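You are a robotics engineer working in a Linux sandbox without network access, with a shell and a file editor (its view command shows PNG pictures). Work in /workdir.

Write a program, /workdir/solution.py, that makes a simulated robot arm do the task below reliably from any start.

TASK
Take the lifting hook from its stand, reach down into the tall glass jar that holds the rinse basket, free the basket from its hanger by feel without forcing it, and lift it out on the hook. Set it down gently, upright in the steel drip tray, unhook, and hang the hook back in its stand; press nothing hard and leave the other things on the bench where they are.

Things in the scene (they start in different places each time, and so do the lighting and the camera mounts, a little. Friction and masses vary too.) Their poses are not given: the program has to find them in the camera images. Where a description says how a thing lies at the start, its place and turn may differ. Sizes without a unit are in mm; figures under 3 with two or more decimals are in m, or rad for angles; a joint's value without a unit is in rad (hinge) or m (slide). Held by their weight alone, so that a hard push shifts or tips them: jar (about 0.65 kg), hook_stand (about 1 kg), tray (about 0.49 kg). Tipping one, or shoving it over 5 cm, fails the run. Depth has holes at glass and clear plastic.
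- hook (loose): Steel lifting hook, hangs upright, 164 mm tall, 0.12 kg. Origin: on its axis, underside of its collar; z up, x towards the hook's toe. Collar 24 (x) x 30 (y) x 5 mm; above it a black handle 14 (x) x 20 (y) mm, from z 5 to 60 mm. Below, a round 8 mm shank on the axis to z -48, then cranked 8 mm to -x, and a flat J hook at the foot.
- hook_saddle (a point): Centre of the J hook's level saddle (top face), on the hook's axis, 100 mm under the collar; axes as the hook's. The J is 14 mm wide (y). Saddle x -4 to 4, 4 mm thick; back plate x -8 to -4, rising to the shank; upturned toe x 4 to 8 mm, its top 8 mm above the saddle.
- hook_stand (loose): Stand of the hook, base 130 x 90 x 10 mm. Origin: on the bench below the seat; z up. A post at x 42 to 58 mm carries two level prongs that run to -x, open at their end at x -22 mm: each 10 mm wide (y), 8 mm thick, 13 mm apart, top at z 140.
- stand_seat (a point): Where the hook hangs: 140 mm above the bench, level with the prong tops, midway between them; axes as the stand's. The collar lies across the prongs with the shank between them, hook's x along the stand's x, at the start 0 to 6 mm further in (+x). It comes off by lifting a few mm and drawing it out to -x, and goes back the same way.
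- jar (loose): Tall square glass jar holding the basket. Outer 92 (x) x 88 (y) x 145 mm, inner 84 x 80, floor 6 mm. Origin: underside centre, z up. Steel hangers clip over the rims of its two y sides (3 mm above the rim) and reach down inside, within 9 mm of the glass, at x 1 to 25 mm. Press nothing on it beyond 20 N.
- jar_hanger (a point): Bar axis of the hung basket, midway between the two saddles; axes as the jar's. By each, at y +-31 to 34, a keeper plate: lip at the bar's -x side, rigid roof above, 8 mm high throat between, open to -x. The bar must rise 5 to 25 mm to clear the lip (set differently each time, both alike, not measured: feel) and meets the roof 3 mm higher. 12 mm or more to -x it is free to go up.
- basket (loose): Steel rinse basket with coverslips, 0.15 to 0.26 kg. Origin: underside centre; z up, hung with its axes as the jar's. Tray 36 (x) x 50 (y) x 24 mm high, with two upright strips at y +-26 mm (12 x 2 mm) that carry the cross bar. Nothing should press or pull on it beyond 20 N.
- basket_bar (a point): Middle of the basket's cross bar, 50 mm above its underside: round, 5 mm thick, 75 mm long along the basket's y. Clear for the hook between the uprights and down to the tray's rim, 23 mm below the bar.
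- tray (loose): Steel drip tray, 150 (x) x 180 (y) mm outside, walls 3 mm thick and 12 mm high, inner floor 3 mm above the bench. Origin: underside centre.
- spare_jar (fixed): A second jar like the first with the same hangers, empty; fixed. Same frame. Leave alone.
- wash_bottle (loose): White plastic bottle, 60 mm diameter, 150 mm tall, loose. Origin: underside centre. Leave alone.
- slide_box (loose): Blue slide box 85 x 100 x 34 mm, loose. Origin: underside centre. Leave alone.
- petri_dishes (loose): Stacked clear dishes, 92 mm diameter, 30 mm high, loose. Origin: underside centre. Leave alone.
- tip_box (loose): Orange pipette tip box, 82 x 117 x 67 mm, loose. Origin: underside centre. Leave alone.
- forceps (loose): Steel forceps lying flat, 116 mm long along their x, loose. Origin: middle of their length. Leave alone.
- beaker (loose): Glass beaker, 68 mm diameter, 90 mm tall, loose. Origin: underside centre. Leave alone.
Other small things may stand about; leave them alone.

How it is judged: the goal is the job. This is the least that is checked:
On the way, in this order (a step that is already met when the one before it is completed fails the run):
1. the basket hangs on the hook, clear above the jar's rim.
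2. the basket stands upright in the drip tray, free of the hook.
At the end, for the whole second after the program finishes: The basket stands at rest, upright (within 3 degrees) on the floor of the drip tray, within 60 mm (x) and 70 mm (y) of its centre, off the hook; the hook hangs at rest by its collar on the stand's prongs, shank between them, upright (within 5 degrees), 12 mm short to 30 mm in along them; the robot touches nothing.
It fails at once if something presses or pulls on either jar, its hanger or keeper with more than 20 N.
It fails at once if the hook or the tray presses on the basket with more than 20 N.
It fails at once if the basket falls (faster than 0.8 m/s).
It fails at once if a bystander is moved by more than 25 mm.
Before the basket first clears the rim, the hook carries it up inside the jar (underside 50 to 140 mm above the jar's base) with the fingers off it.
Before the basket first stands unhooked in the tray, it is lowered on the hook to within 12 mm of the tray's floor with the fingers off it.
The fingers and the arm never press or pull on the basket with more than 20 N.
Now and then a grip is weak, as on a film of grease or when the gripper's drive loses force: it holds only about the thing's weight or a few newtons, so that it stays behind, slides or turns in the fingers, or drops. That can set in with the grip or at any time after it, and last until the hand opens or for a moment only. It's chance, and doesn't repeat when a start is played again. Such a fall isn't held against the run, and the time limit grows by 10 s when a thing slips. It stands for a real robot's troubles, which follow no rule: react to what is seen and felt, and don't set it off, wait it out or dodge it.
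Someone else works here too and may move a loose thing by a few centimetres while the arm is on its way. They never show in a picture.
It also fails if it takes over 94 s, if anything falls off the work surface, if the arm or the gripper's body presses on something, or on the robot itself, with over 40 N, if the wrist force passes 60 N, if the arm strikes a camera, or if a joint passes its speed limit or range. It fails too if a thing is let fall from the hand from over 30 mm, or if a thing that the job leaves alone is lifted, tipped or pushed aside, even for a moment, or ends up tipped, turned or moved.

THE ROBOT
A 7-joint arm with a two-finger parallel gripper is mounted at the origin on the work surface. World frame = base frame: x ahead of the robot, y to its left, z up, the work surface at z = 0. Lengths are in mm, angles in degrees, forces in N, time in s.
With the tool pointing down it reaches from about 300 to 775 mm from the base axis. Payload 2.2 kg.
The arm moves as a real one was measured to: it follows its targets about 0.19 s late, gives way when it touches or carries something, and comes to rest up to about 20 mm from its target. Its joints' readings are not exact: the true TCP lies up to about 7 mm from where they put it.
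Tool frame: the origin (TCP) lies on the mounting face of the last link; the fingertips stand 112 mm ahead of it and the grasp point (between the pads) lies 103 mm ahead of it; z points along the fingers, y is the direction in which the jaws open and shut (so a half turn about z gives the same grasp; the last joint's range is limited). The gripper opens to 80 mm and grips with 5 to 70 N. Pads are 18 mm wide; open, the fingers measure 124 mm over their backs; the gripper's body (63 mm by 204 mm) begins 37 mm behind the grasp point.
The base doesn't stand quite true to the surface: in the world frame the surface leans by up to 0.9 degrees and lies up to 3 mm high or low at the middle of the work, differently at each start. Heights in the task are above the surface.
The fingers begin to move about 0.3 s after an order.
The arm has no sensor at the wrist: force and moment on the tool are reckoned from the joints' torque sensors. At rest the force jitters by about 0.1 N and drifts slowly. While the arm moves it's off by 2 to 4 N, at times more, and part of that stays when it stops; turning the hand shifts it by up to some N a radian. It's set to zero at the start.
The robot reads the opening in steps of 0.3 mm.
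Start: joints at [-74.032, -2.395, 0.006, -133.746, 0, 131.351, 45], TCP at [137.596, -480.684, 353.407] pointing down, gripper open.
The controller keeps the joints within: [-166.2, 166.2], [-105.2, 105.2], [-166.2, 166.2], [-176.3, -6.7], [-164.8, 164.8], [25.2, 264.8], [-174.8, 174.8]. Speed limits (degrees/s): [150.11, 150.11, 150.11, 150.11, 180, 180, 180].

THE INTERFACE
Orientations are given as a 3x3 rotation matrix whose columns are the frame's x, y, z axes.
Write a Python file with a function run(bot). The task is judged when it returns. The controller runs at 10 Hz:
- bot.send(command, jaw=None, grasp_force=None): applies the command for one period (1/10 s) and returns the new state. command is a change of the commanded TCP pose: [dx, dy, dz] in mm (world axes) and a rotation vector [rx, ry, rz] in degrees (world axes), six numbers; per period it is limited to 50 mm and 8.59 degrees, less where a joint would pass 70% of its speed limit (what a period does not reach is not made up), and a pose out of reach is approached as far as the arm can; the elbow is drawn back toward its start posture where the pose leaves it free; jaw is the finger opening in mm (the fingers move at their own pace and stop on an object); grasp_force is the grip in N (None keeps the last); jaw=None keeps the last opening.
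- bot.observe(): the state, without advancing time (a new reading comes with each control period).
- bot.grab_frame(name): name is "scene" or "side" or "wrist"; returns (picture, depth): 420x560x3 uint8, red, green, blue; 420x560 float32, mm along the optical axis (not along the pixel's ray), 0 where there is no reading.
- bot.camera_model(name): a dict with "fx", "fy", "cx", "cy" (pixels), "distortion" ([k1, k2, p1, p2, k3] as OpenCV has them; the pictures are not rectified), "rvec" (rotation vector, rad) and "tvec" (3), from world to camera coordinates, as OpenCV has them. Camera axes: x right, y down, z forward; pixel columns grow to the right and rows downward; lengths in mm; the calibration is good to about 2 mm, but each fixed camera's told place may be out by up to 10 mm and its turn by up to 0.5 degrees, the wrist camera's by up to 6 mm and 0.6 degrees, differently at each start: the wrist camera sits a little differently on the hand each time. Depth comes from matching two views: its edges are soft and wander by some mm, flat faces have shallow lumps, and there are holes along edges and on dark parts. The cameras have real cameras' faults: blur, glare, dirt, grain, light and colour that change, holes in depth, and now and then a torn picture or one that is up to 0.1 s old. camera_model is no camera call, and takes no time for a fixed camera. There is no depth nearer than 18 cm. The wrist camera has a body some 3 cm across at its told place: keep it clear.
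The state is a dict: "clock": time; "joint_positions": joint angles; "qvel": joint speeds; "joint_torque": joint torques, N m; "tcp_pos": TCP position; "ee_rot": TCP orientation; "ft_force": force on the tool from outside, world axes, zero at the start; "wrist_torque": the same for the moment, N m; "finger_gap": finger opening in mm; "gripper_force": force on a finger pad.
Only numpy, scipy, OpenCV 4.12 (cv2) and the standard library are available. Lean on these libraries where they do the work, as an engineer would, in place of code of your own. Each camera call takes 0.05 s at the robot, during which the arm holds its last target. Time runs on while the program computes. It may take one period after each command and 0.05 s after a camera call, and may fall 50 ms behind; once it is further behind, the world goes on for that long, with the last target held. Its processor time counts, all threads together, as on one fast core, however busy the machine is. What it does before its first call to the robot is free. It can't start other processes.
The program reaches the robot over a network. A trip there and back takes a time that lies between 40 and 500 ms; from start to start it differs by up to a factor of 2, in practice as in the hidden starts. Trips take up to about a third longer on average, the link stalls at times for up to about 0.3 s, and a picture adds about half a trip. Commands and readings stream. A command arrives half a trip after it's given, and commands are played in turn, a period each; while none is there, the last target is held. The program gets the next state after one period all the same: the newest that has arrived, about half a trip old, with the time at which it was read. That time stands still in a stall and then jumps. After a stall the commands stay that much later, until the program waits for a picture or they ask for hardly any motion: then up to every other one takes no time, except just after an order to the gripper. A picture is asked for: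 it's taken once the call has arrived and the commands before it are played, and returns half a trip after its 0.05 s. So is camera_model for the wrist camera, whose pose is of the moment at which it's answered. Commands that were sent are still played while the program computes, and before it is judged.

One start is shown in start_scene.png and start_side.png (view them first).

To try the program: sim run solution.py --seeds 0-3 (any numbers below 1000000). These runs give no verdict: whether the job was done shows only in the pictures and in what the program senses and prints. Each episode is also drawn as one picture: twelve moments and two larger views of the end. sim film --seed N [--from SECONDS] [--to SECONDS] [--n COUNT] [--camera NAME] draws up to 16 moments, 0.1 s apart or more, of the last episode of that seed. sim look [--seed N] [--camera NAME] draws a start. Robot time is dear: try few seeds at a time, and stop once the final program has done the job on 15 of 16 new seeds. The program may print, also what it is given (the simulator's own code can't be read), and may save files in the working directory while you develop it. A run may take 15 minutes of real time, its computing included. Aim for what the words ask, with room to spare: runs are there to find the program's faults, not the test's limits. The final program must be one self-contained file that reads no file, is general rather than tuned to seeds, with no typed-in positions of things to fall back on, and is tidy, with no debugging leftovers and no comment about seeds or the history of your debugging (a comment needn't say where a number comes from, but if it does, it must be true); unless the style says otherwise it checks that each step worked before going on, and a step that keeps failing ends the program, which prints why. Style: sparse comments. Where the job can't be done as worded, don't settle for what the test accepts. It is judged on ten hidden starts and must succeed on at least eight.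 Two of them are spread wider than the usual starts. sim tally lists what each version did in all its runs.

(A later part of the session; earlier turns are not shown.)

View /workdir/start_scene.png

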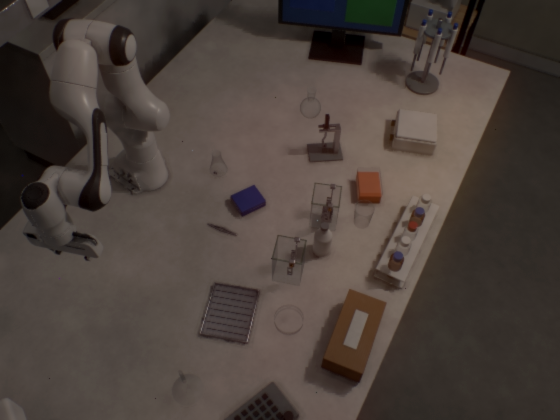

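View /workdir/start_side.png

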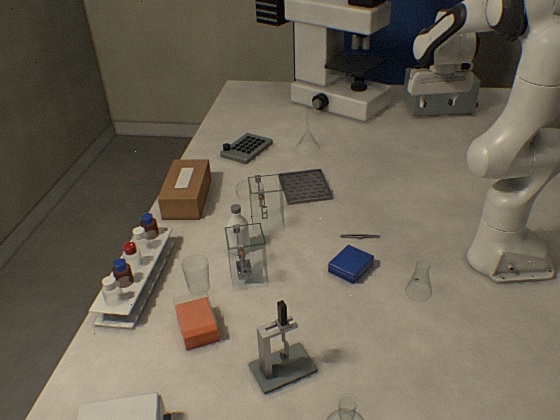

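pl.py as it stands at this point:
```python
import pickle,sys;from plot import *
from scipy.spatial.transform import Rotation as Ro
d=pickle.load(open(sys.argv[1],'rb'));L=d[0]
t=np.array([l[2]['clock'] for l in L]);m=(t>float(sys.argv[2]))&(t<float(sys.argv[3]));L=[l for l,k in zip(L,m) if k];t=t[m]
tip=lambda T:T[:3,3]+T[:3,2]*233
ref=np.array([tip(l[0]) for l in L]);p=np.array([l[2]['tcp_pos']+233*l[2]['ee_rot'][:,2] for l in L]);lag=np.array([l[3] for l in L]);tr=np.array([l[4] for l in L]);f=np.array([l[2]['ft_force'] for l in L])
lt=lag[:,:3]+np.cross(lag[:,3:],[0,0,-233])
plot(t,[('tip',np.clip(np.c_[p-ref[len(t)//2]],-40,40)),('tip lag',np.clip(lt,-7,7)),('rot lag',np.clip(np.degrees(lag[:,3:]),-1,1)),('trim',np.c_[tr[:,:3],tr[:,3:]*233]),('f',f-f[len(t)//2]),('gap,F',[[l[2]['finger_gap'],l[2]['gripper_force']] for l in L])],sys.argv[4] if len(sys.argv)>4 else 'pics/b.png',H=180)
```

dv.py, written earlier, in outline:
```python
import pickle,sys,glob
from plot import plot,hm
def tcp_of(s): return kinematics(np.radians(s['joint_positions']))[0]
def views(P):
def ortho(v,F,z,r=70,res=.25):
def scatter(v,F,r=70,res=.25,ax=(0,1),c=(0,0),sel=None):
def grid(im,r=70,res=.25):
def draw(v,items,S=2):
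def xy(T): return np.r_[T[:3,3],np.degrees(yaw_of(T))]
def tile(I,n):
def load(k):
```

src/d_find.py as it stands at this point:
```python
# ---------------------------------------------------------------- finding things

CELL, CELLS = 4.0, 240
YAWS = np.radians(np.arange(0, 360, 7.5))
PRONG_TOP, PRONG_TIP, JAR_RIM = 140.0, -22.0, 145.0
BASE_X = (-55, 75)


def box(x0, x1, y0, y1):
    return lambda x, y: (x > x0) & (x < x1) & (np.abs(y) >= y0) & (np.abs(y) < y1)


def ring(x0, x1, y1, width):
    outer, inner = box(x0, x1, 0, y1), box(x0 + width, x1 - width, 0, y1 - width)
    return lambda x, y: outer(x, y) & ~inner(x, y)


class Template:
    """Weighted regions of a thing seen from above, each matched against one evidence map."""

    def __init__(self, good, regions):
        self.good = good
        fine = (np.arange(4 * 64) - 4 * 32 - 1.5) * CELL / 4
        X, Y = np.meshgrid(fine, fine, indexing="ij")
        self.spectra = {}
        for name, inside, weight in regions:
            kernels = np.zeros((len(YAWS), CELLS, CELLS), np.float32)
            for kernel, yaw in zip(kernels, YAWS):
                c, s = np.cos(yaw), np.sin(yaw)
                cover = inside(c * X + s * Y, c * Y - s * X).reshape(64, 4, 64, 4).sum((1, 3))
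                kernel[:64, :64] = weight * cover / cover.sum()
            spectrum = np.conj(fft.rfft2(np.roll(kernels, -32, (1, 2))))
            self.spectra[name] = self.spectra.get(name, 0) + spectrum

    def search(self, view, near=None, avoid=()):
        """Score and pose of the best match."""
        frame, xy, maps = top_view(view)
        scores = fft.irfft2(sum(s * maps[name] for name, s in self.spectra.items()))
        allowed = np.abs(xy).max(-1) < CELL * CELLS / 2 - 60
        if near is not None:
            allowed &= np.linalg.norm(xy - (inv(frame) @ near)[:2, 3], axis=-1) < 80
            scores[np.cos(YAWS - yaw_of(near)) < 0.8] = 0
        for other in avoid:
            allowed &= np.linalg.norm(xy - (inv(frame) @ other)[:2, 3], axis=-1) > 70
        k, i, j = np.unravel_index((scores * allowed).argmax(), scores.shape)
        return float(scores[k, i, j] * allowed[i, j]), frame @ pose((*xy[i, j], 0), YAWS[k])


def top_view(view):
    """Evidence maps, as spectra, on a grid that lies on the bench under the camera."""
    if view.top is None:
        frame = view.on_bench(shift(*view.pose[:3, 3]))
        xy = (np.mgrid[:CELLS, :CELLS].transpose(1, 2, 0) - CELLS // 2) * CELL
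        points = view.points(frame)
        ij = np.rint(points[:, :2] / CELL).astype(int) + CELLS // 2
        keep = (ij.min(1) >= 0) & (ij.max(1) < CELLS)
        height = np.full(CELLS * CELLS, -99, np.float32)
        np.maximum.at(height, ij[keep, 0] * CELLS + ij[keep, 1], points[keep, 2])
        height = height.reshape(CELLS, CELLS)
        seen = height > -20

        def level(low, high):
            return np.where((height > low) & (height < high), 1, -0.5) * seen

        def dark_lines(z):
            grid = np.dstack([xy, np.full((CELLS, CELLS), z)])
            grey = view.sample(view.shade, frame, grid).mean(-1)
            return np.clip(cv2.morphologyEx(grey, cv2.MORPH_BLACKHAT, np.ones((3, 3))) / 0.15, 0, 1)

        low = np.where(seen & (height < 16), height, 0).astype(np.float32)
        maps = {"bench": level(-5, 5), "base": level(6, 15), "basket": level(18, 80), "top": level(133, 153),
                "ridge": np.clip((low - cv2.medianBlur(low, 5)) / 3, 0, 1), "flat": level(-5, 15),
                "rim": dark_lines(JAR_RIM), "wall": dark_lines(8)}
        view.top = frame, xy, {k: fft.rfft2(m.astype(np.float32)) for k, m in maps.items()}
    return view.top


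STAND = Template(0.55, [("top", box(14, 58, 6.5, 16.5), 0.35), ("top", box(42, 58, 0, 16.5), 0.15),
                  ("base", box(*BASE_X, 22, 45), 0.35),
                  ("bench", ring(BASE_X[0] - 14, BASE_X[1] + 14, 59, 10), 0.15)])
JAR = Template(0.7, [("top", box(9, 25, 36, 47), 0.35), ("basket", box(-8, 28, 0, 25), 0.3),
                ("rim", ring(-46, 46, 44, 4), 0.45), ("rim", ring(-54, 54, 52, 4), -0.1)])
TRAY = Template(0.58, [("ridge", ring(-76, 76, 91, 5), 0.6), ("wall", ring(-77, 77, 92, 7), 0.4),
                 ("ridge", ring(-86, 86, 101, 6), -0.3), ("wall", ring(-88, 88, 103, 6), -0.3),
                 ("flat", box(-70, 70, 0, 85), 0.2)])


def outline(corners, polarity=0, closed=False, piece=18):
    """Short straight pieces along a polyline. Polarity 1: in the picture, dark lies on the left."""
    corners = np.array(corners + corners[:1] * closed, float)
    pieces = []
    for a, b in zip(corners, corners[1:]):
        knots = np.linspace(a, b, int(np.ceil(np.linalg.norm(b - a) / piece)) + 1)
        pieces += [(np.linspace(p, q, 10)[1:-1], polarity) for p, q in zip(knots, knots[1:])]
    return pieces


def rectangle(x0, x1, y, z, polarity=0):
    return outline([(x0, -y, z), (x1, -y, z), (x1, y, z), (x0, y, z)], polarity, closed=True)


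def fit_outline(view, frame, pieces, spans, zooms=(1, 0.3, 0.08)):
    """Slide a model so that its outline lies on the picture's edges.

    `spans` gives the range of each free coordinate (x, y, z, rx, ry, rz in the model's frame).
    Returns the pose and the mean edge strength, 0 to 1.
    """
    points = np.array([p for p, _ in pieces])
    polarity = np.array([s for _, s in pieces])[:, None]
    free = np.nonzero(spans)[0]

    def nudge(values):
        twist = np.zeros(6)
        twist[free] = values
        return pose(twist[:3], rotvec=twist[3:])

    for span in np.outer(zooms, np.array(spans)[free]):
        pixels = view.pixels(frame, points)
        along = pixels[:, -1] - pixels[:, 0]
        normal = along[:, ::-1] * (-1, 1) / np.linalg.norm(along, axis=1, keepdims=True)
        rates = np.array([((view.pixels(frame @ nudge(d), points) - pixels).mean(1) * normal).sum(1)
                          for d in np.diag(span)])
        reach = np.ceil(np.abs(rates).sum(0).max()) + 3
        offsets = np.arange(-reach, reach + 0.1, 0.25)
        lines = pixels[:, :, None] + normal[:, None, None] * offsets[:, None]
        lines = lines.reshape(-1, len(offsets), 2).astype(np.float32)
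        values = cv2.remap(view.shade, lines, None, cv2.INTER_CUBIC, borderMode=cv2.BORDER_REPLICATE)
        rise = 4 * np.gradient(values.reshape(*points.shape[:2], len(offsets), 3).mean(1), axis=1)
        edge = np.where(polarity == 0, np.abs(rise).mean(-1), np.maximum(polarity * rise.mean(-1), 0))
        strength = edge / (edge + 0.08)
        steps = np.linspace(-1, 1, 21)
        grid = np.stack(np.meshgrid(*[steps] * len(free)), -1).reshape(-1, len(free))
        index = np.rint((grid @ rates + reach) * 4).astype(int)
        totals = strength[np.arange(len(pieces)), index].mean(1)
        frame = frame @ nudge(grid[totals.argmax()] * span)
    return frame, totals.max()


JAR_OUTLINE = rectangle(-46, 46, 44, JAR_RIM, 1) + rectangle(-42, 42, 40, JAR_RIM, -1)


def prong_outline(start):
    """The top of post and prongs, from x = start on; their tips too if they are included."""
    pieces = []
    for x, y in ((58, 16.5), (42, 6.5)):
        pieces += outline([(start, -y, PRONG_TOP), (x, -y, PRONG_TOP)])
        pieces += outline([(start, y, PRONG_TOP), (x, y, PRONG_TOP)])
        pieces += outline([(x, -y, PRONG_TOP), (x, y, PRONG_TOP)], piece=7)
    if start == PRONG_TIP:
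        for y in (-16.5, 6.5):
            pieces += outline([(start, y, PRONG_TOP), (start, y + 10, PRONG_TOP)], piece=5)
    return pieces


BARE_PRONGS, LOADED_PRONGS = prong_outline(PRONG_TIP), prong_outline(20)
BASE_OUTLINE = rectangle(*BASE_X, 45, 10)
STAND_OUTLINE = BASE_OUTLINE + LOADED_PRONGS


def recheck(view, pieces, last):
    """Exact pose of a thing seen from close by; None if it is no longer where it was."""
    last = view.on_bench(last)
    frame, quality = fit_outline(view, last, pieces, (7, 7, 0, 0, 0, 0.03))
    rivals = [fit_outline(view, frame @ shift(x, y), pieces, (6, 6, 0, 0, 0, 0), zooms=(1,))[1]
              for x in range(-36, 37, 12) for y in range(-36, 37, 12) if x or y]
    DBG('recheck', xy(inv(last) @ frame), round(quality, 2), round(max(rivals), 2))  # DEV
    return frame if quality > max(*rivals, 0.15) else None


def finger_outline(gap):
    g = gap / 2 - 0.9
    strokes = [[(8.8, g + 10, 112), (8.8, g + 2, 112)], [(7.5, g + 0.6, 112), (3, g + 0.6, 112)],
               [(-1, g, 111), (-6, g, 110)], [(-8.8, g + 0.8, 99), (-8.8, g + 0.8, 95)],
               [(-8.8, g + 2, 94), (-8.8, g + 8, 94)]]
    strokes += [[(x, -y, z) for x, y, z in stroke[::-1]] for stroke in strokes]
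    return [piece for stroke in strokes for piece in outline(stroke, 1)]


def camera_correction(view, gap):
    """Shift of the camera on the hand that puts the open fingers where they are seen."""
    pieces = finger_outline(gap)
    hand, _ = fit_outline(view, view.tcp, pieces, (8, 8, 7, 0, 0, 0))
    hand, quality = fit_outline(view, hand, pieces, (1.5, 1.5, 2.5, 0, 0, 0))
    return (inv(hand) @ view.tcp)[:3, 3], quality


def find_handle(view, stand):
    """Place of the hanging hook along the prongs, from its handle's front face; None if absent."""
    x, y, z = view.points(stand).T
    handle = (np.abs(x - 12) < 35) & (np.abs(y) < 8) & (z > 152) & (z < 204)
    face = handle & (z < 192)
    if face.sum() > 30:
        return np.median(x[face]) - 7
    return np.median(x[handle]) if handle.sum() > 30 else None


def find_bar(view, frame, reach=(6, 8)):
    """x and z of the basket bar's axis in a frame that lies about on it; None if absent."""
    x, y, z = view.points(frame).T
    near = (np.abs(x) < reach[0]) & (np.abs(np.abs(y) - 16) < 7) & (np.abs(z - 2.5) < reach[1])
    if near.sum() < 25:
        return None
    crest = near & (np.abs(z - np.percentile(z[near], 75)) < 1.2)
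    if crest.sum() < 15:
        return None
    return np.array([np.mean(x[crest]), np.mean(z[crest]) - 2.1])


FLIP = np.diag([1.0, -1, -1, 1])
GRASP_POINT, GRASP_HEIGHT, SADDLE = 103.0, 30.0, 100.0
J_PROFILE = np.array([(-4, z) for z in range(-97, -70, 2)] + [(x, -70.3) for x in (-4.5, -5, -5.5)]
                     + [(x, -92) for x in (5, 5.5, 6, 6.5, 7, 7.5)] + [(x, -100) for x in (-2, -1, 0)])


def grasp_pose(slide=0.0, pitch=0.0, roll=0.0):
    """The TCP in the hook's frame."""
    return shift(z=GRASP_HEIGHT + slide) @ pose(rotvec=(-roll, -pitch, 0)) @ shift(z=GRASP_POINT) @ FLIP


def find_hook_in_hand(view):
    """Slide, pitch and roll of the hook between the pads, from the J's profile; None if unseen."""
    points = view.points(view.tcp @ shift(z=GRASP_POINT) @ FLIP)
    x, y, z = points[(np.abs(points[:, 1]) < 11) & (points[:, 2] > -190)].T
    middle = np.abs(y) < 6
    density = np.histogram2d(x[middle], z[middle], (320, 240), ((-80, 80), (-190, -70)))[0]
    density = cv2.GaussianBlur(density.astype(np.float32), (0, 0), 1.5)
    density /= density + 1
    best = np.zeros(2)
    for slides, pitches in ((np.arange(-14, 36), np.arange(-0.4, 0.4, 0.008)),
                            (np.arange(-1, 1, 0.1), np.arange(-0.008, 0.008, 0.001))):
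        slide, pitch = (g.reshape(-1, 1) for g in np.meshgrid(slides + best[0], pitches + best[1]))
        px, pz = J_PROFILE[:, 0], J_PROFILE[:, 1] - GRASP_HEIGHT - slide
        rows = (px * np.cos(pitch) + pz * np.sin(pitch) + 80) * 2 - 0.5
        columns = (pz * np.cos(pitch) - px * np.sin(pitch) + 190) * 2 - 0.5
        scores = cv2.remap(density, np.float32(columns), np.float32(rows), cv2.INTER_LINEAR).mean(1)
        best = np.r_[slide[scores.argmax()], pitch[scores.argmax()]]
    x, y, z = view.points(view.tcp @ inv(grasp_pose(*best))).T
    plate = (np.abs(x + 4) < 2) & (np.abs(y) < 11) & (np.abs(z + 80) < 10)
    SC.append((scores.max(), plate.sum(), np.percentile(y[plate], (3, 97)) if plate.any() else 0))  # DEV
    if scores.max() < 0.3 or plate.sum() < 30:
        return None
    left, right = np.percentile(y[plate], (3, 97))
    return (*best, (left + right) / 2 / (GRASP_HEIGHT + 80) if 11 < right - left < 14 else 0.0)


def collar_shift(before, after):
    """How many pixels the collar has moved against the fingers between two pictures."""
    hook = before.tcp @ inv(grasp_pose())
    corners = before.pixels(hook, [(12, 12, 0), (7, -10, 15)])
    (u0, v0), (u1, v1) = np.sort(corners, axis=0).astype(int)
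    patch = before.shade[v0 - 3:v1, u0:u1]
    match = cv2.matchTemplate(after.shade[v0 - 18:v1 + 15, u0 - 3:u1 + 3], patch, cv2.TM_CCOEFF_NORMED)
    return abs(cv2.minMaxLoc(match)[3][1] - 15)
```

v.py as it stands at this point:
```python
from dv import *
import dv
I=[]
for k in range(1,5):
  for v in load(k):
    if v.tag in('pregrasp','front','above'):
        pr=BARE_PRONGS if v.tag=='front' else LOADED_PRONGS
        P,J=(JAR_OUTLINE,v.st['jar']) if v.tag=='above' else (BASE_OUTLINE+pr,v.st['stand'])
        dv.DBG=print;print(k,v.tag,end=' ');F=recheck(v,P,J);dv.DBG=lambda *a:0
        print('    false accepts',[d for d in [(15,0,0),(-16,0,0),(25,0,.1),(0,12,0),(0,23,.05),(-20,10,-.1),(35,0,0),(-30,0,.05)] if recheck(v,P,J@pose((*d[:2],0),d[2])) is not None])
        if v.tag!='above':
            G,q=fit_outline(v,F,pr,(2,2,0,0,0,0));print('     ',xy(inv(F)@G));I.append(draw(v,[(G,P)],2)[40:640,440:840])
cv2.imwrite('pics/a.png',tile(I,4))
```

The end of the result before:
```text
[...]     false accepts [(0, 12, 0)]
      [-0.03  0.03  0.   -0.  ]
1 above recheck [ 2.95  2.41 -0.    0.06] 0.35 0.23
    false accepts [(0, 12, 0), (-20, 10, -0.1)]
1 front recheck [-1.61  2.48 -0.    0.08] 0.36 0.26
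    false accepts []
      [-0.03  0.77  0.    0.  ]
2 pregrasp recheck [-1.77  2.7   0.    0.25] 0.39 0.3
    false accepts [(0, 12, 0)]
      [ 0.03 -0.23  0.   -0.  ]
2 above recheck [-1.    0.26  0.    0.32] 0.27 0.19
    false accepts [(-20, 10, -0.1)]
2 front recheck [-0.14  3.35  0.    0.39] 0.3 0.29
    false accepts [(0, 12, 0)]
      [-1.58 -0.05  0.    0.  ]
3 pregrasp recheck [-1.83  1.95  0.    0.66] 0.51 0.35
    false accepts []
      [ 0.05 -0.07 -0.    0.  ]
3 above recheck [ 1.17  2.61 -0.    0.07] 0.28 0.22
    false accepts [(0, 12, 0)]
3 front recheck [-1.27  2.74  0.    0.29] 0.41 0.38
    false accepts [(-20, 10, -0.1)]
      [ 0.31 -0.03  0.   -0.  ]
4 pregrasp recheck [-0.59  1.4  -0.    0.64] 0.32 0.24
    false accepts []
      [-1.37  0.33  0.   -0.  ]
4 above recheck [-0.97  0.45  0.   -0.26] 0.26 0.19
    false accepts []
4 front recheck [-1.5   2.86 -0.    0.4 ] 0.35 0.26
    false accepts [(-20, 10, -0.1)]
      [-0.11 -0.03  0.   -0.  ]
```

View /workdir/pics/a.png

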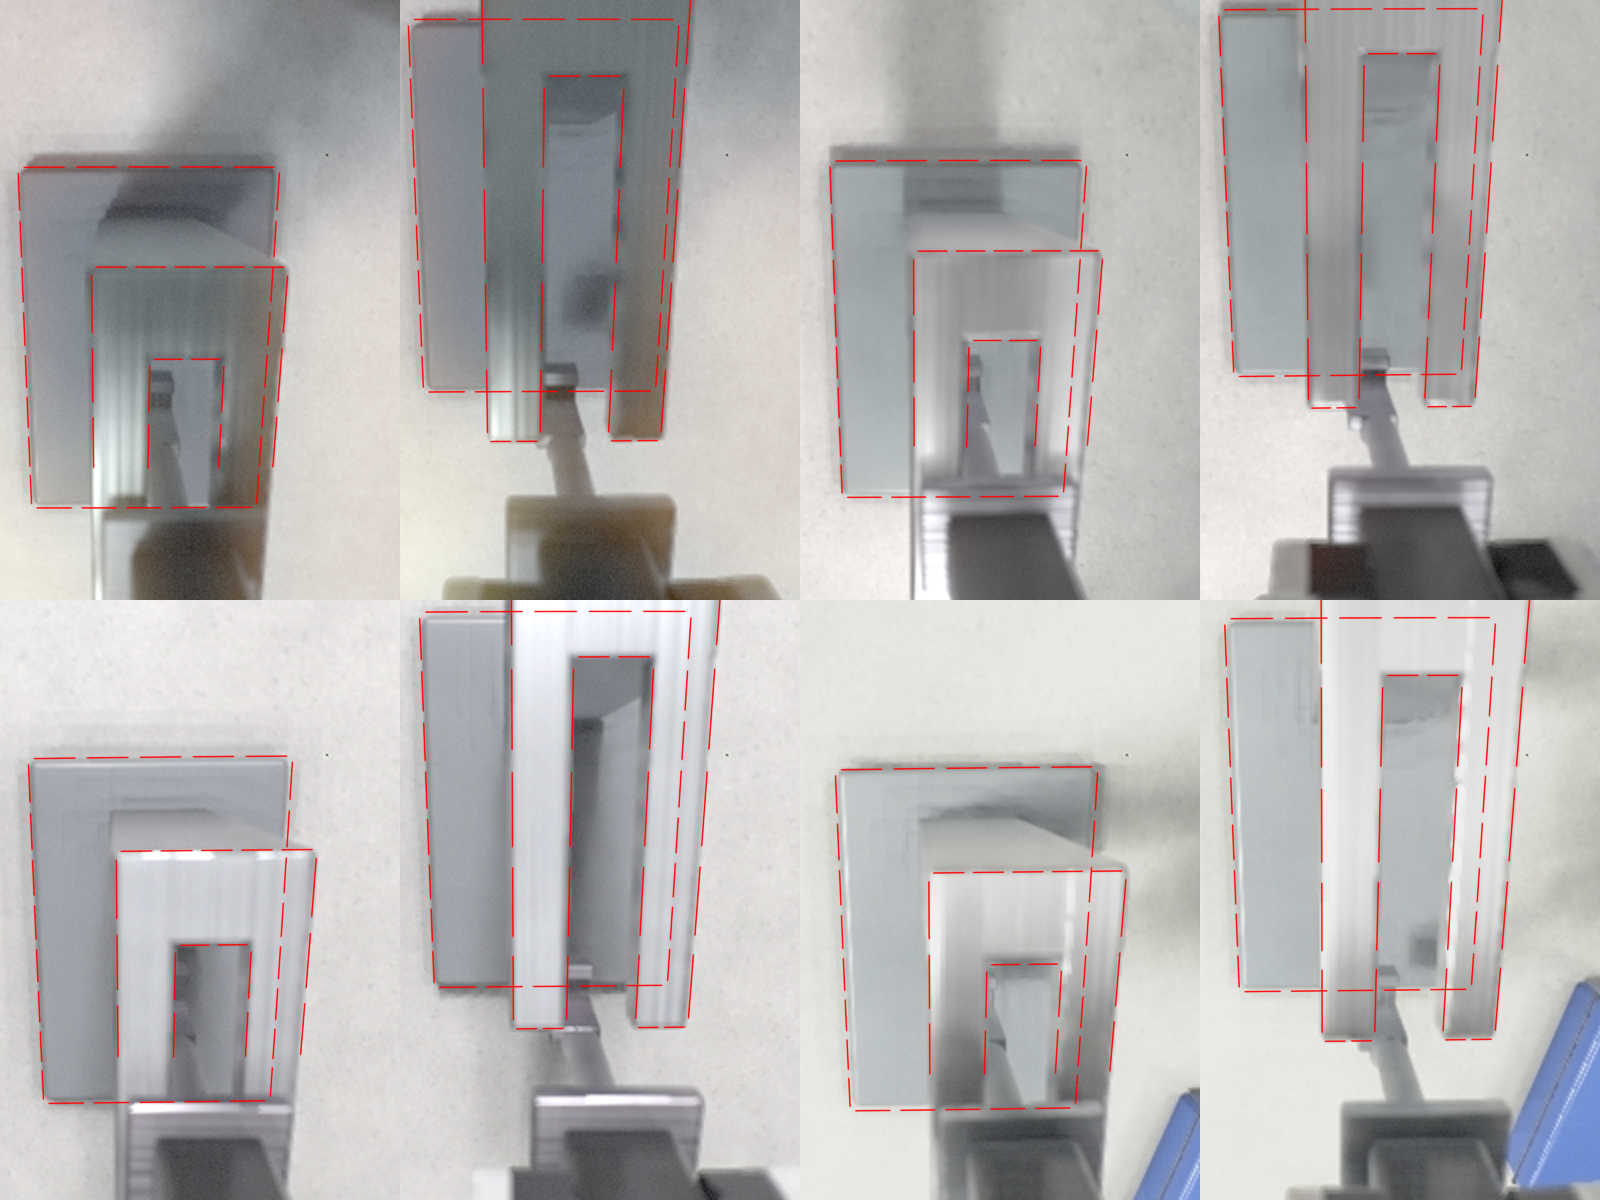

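```bash
cd /workdir; python3 - <<'E'
s=open('src/d_find.py').read()
s=s.replace("        totals = strength[np.arange(len(pieces)), index].mean(1)\n","        totals = np.sqrt((strength[np.arange(len(pieces)), index] @ (normal ** 2 / (normal ** 2).sum(0))).prod(1))\n")
s=s.replace("Returns the pose and the mean edge strength, 0 to 1.","Returns the pose and a quality from 0 to 1, which needs support from edges in both directions.")
a=s.index("    rivals = [");b=s.index("def finger_outline")
s=s[:a]+'''    rivals = [fit_outline(view, frame @ shift(x, y), pieces, (6, 6, 0, 0, 0, 0), zooms=(1,))
              for x in range(-36, 37, 12) for y in range(-36, 37, 12) if x or y]
    rivals = [fit_outline(view, rival, pieces, (5, 5, 0, 0, 0, 0.15), zooms=(1, 0.3))
              for rival, _ in sorted(rivals, key=lambda fit: -fit[1])[:3]]
    elsewhere = [q for rival, q in rivals if np.linalg.norm(diff(rival, frame)[:2]) > 5]
    DBG('recheck', xy(inv(last) @ frame), round(quality, 2), round(max(elsewhere + [0]), 2))  # DEV
    return frame if quality > max(elsewhere + [0.15]) else None


'''+s[b:]
open('src/d_find.py','w').write(s)
s=open('v.py').read()
s=s.replace("if recheck(v,P,J@pose((*d[:2],0),d[2])) is not None]","if (r:=recheck(v,P,J@pose((*d[:2],0),d[2]))) is not None and np.linalg.norm(diff(r,F)[:2])>2]")
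open('v.py','w').write(s)
E
python3 v.py | paste - - - | cut -c1-170; cat src/*.py > dev.py; sim run dev.py --seeds 5-12 | grep -v drawn
```

```text
1 pregrasp recheck [-2.31  2.31  0.    0.26] 0.41 0.26	    false accepts []	      [-0.03 -0.13  0.   -0.  ]
1 above recheck [ 2.95  2.41 -0.    0.06] 0.35 0.24	    false accepts []	1 front recheck [-1.61  2.53  0.   -0.05] 0.36 0.24
    false accepts []	      [-0.03  0.71 -0.    0.  ]	2 pregrasp recheck [-1.76  2.53  0.    0.35] 0.38 0.24
    false accepts [(0, 12, 0)]	      [ 0.03 -0.07  0.    0.  ]	2 above recheck [-1.02  0.38 -0.    0.25] 0.27 0.2
    false accepts []	2 front recheck [ 0.01  3.45  0.   -0.1 ] 0.27 0.26	    false accepts [(-16, 0, 0)]
      [-0.95 -0.03  0.    0.  ]	3 pregrasp recheck [-1.83  1.95  0.    0.64] 0.52 0.34	    false accepts []
      [ 0.05 -0.13 -0.   -0.  ]	3 above recheck [ 1.17  2.61 -0.    0.07] 0.27 0.24	    false accepts []
3 front recheck [-1.23  2.75 -0.   -0.06] 0.33 0.33		
seed 5: ran (55.16 s, 1.32 s of it while the program computed)
  peaks (forces smoothed over 0.04 s; joint_speed as a share of its limit): {'wrist_N': 6.63, 'joint_speed': 0.25}
  printed:
     13.9 s  holding the hook
     28.6 s  felt the roof 28.3 mm up
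     32.4 s  the basket is out of the jar
     41.7 s  the basket stands in the tray
     53.7 s  the hook hangs on its stand, 9 mm in
    saved 6
seed 6: ran (63.87 s, 1.82 s of it while the program computed)
  peaks (forces smoothed over 0.04 s; joint_speed as a share of its limit): {'wrist_N': 6.45, 'joint_speed': 0.24}
  printed:
     14.6 s  holding the hook
     27.6 s  felt the roof 11.2 mm up
     32.4 s  the basket is out of the jar
     42.5 s  the basket stands in the tray
     51.1 s  the shank does not go in between the prongs
     62.4 s  the hook hangs on its stand, 8 mm in
    saved 8
seed 7: ran (55.39 s, 1.32 s of it while the program computed)
  peaks (forces smoothed over 0.04 s; joint_speed as a share of its limit): {'wrist_N': 6.69, 'joint_speed': 0.25}
  printed:
     13.8 s  holding the hook
     27.0 s  felt the roof 18.3 mm up
     31.6 s  the basket is out of the jar
     41.1 s  the basket stands in the tray
     54.0 s  the hook hangs on its stand, 9 mm in
    saved 5
seed 8: ran (62.23 s, 1.57 s of it while the program computed)
  peaks (forces smoothed over 0.04 s; joint_speed as a share of its limit): {'wrist_N': 5.65, 'joint_speed': 0.27}; upsets: ['tray was moved 16 mm at 43.6 s']
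  printed:
     20.3 s  holding the hook
     33.5 s  felt the roof 18.3 mm up
     37.9 s  the basket is out of the jar
     48.1 s  the basket stands in the tray
     60.8 s  the hook hangs on its stand, 9 mm in
    saved 7
seed 9: ran (52.82 s, 1.39 s of it while the program computed)
  peaks (forces smoothed over 0.04 s; joint_speed as a share of its limit): {'wrist_N': 6.72, 'joint_speed': 0.25}; upsets: ['tray was moved 22 mm at 35.3 s']
  printed:
     13.3 s  holding the hook
     26.2 s  felt the roof 17.1 mm up
     30.8 s  the basket is out of the jar
     39.7 s  the basket stands in the tray
     51.4 s  the hook hangs on its stand, 9 mm in
    saved 9
seed 10: ran (56.92 s, 1.39 s of it while the program computed)
  peaks (forces smoothed over 0.04 s; joint_speed as a share of its limit): {'wrist_N': 5.82, 'joint_speed': 0.33}
  printed:
     14.4 s  holding the hook
     28.5 s  felt the roof 27.8 mm up
     32.5 s  the basket is out of the jar
     42.5 s  the basket stands in the tray
     55.5 s  the hook hangs on its stand, 8 mm in
    saved 11
seed 11: ran (56.14 s, 1.43 s of it while the program computed)
  peaks (forces smoothed over 0.04 s; joint_speed as a share of its limit): {'wrist_N': 6.69, 'joint_speed': 0.31}
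  printed:
     13.8 s  holding the hook
     28.0 s  felt the roof 20.9 mm up
     32.5 s  the basket is out of the jar
     42.3 s  the basket stands in the tray
     54.7 s  the hook hangs on its stand, 8 mm in
    saved 10
seed 12: ran (85.31 s, 1.77 s of it while the program computed)
  peaks (forces smoothed over 0.04 s; joint_speed as a share of its limit): {'wrist_N': 6.39, 'joint_speed': 0.33}
  printed:
     14.2 s  holding the hook
     28.6 s  felt the roof 25.6 mm up
     32.5 s  felt the roof 25.6 mm up
     35.8 s  felt the roof 25.6 mm up
     43.6 s  the bar does not pass the keeper's throat
     57.5 s  felt the roof 27.3 mm up
     61.9 s  the basket is out of the jar
     71.6 s  the basket stands in the tray
     83.9 s  the hook hangs on its stand, 8 mm in
    saved 12
8 run
Traceback (most recent call last):
  File "/workdir/v.py", line 10, in <module>
    print('    false accepts',[d for d in [(15,0,0),(-16,0,0),(25,0,.1),(0,12,0),(0,23,.05),(-20,10,-.1),(35,0,0),(-30,0,.05)] if (r:=recheck(v,P,J@pose((*d[:2],0),d[2]))) is not None and np.linalg.norm(diff(r,F)[:2])>2])
                                                                                                                                                                                                           ~~~~^^^^^
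  File "<string>", line 47, in diff
TypeError: 'NoneType' object is not subscriptable
```

```bash
cd /workdir; head -8 data/r7.txt; echo; tail -14 data/r8.txt; echo; sed -n 8,40p data/r12.txt; grep -h recheck data/r{5,6,7,9,10,11,12}.txt | awk '{printf "%s/%s  ", $(NF-1),$NF} NR%3==0{print ""}'; python3 pl.py data/r12.pkl 22 38; python3 pl.py data/r8.pkl 46 60 pics/c.png; python3 -c "
from dv import *
sheet(7,'pics/a.png',['survey'],n=3,crop=(slice(None),))"
```

View /workdir/pics/b.png

View /workdir/pics/c.png

View /workdir/pics/a.png

```text
   2.5 [(0.82, ([425.4, 263.7,  -5. ,  30. ])), (0.75, ([489.4,  95.7,  -0.7,  15. ])), (0.58, ([ 341.4, -300.1,    9.8,  172.5]))]
   5.0 [(0.82, ([425.4, 263.7,  -5. ,  30. ])), (0.8, ([497.9, 102.1,   6.2,  15. ])), (0.58, ([ 341.4, -300.1,    9.8,  172.5]))]
   6.8 [(0.82, ([425.4, 263.7,  -5. ,  30. ])), (0.8, ([497.9, 102.1,   6.2,  15. ])), (0.58, ([ 341.4, -300.1,    9.8,  172.5]))]
   9.0 [(0.82, ([425.4, 263.7,  -5. ,  30. ])), (0.8, ([497.9, 102.1,   6.2,  15. ])), (0.9, ([ 334.1, -302.7,    3.7,  172.5]))]
   9.0 [(([ 5.9,  2.4, -4.4]), (0.49464752043041077)), (([2.1, 1.3, 0.6]), (0.4824294054854593)), (([ 8.6,  3.3, -8.1]), (0.46691168363049257)), (([ 8.4,  3.3, -8.4]), (0.3651422214502516))]
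   12.9 stand 0.72
   12.9 [435.3 278.7   8.   29.7] 0.56
   15.6 recheck [-1.9  3.7  0.   0.7] 0.39 0.31

   39.7 hook [-0.3 -0.3  0. ] ((0.48816288), (302), ([-7.6,  7.6]))
   39.7 bar on hook [-1.1 14.7]
   42.2 left [-1.6 -0.2]
   45.2 stand 0.71
   45.2 [574.5 319.4   5.9  39.8] 0.47
   45.2 hook [-0.2 -0.3  0.8] ((0.60767674), (292), ([-5.9,  7.4]))
   47.4 hook None ((0.093434654), (48), ([-6.1,  7.3]))
   47.4 recheck [ 0.9  3.3 -0.   0.1] 0.27 0.22
   52.6 stand 0.71
   52.6 [575.7 319.6   6.3  39.8] 0.47
   52.6 hook [-0.2 -0.3  0.7] ((0.61425704), (287), ([-5.9,  7.1]))
   55.3 hook None ((0.070123), (22), ([-5.9,  6.9]))
   55.3 recheck [-0.1  4.   0.   0.4] 0.26 0.23
   59.2 hung -7.200000000000003 [-0.2 -0.3  6.3]

   16.7 jar 0.94
   16.7 [ 675.5 -136.3    7.6  -15. ] 0.5
   16.7 hook [ 0.3 -0.9  0.7] ((0.5879601), (281), ([-5.9,  7.1]))
   19.3 hook [-0.1 -1.3  0.6] ((0.59382623), (286), ([-6.,  7.]))
   19.3 recheck [0.2 2.2 0.  0.2] 0.3 0.24
   19.3 bar [-0.2  0.2]
   20.9 hook [-0.1 -0.9  0.7] ((0.5895547), (283), ([-6.1,  7.3]))
   20.9 bar [0.1 0.3]
   24.5 hook [-0.1 -1.3  0.6] ((0.52852), (283), ([-6.1,  7.1]))
   24.5 bar on hook [-1.2  2.5]
   26.6 hook [-0.1 -1.3  0.6] ((0.520073), (277), ([-6.,  7.]))
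   26.6 bar on hook [-1.4  2.5]
   28.4 hook [-0.2 -1.6  0.7] ((0.5503793), (279), ([-5.9,  7.1]))
   28.4 bar on hook [-1.1  2.4]
   32.1 hook [-0.2 -0.9  0.6] ((0.5409267), (283), ([-6.1,  7.1]))
   32.1 bar on hook [-1.   2.4]
   35.5 hook [-0.2 -0.9  0.7] ((0.514573), (276), ([-5.9,  7.2]))
   35.5 bar on hook [0.  2.4]
   41.3 hook [ 0.3 -1.3  0.6] ((0.5076357), (286), ([-6.1,  7.2]))
   44.7 jar 0.95
   44.7 [ 680.6 -137.     7.5  -14.2] 0.5
   44.7 hook [ 0.2 -0.9  0.6] ((0.58437115), (275), ([-6.,  7.]))
   47.4 hook [ 0.2 -0.9  0.6] ((0.59587765), (288), ([-6. ,  7.1]))
   47.4 recheck [-0.2  1.4  0.  -0. ] 0.32 0.24
   47.4 bar [-2.4 -1.3]
   49.2 hook [ 0.3 -0.9  0.6] ((0.5891301), (279), ([-6.1,  7.1]))
   49.2 bar [-0.2 -0.1]
   53.2 hook [-0.1 -1.4  0.5] ((0.5230123), (284), ([-6.3,  7. ]))
   53.2 bar on hook [-0.7  2.5]
   55.3 hook [ 0.3 -1.3  0.6] ((0.53119874), (281), ([-6.,  7.]))
   55.3 bar on hook [0.6 3. ]
   57.4 hook [ 0.4 -1.4  0.7] ((0.53114533), (280), ([-5.9,  7.1]))
   57.4 bar on hook [0.5 2.9]
0.42/0.26  0.27/0.2  0.29/0.28  
0.44/0.29  0.35/0.25  0.34/0.33  
0.39/0.31  0.3/0.21  0.41/0.27  
0.38/0.28  0.37/0.22  0.34/0.3  
0.37/0.28  0.29/0.21  0.35/0.25  
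0.4/0.26  0.34/0.25  0.35/0.23  
0.33/0.29  0.3/0.24  0.32/0.24  
0.32/0.25
```

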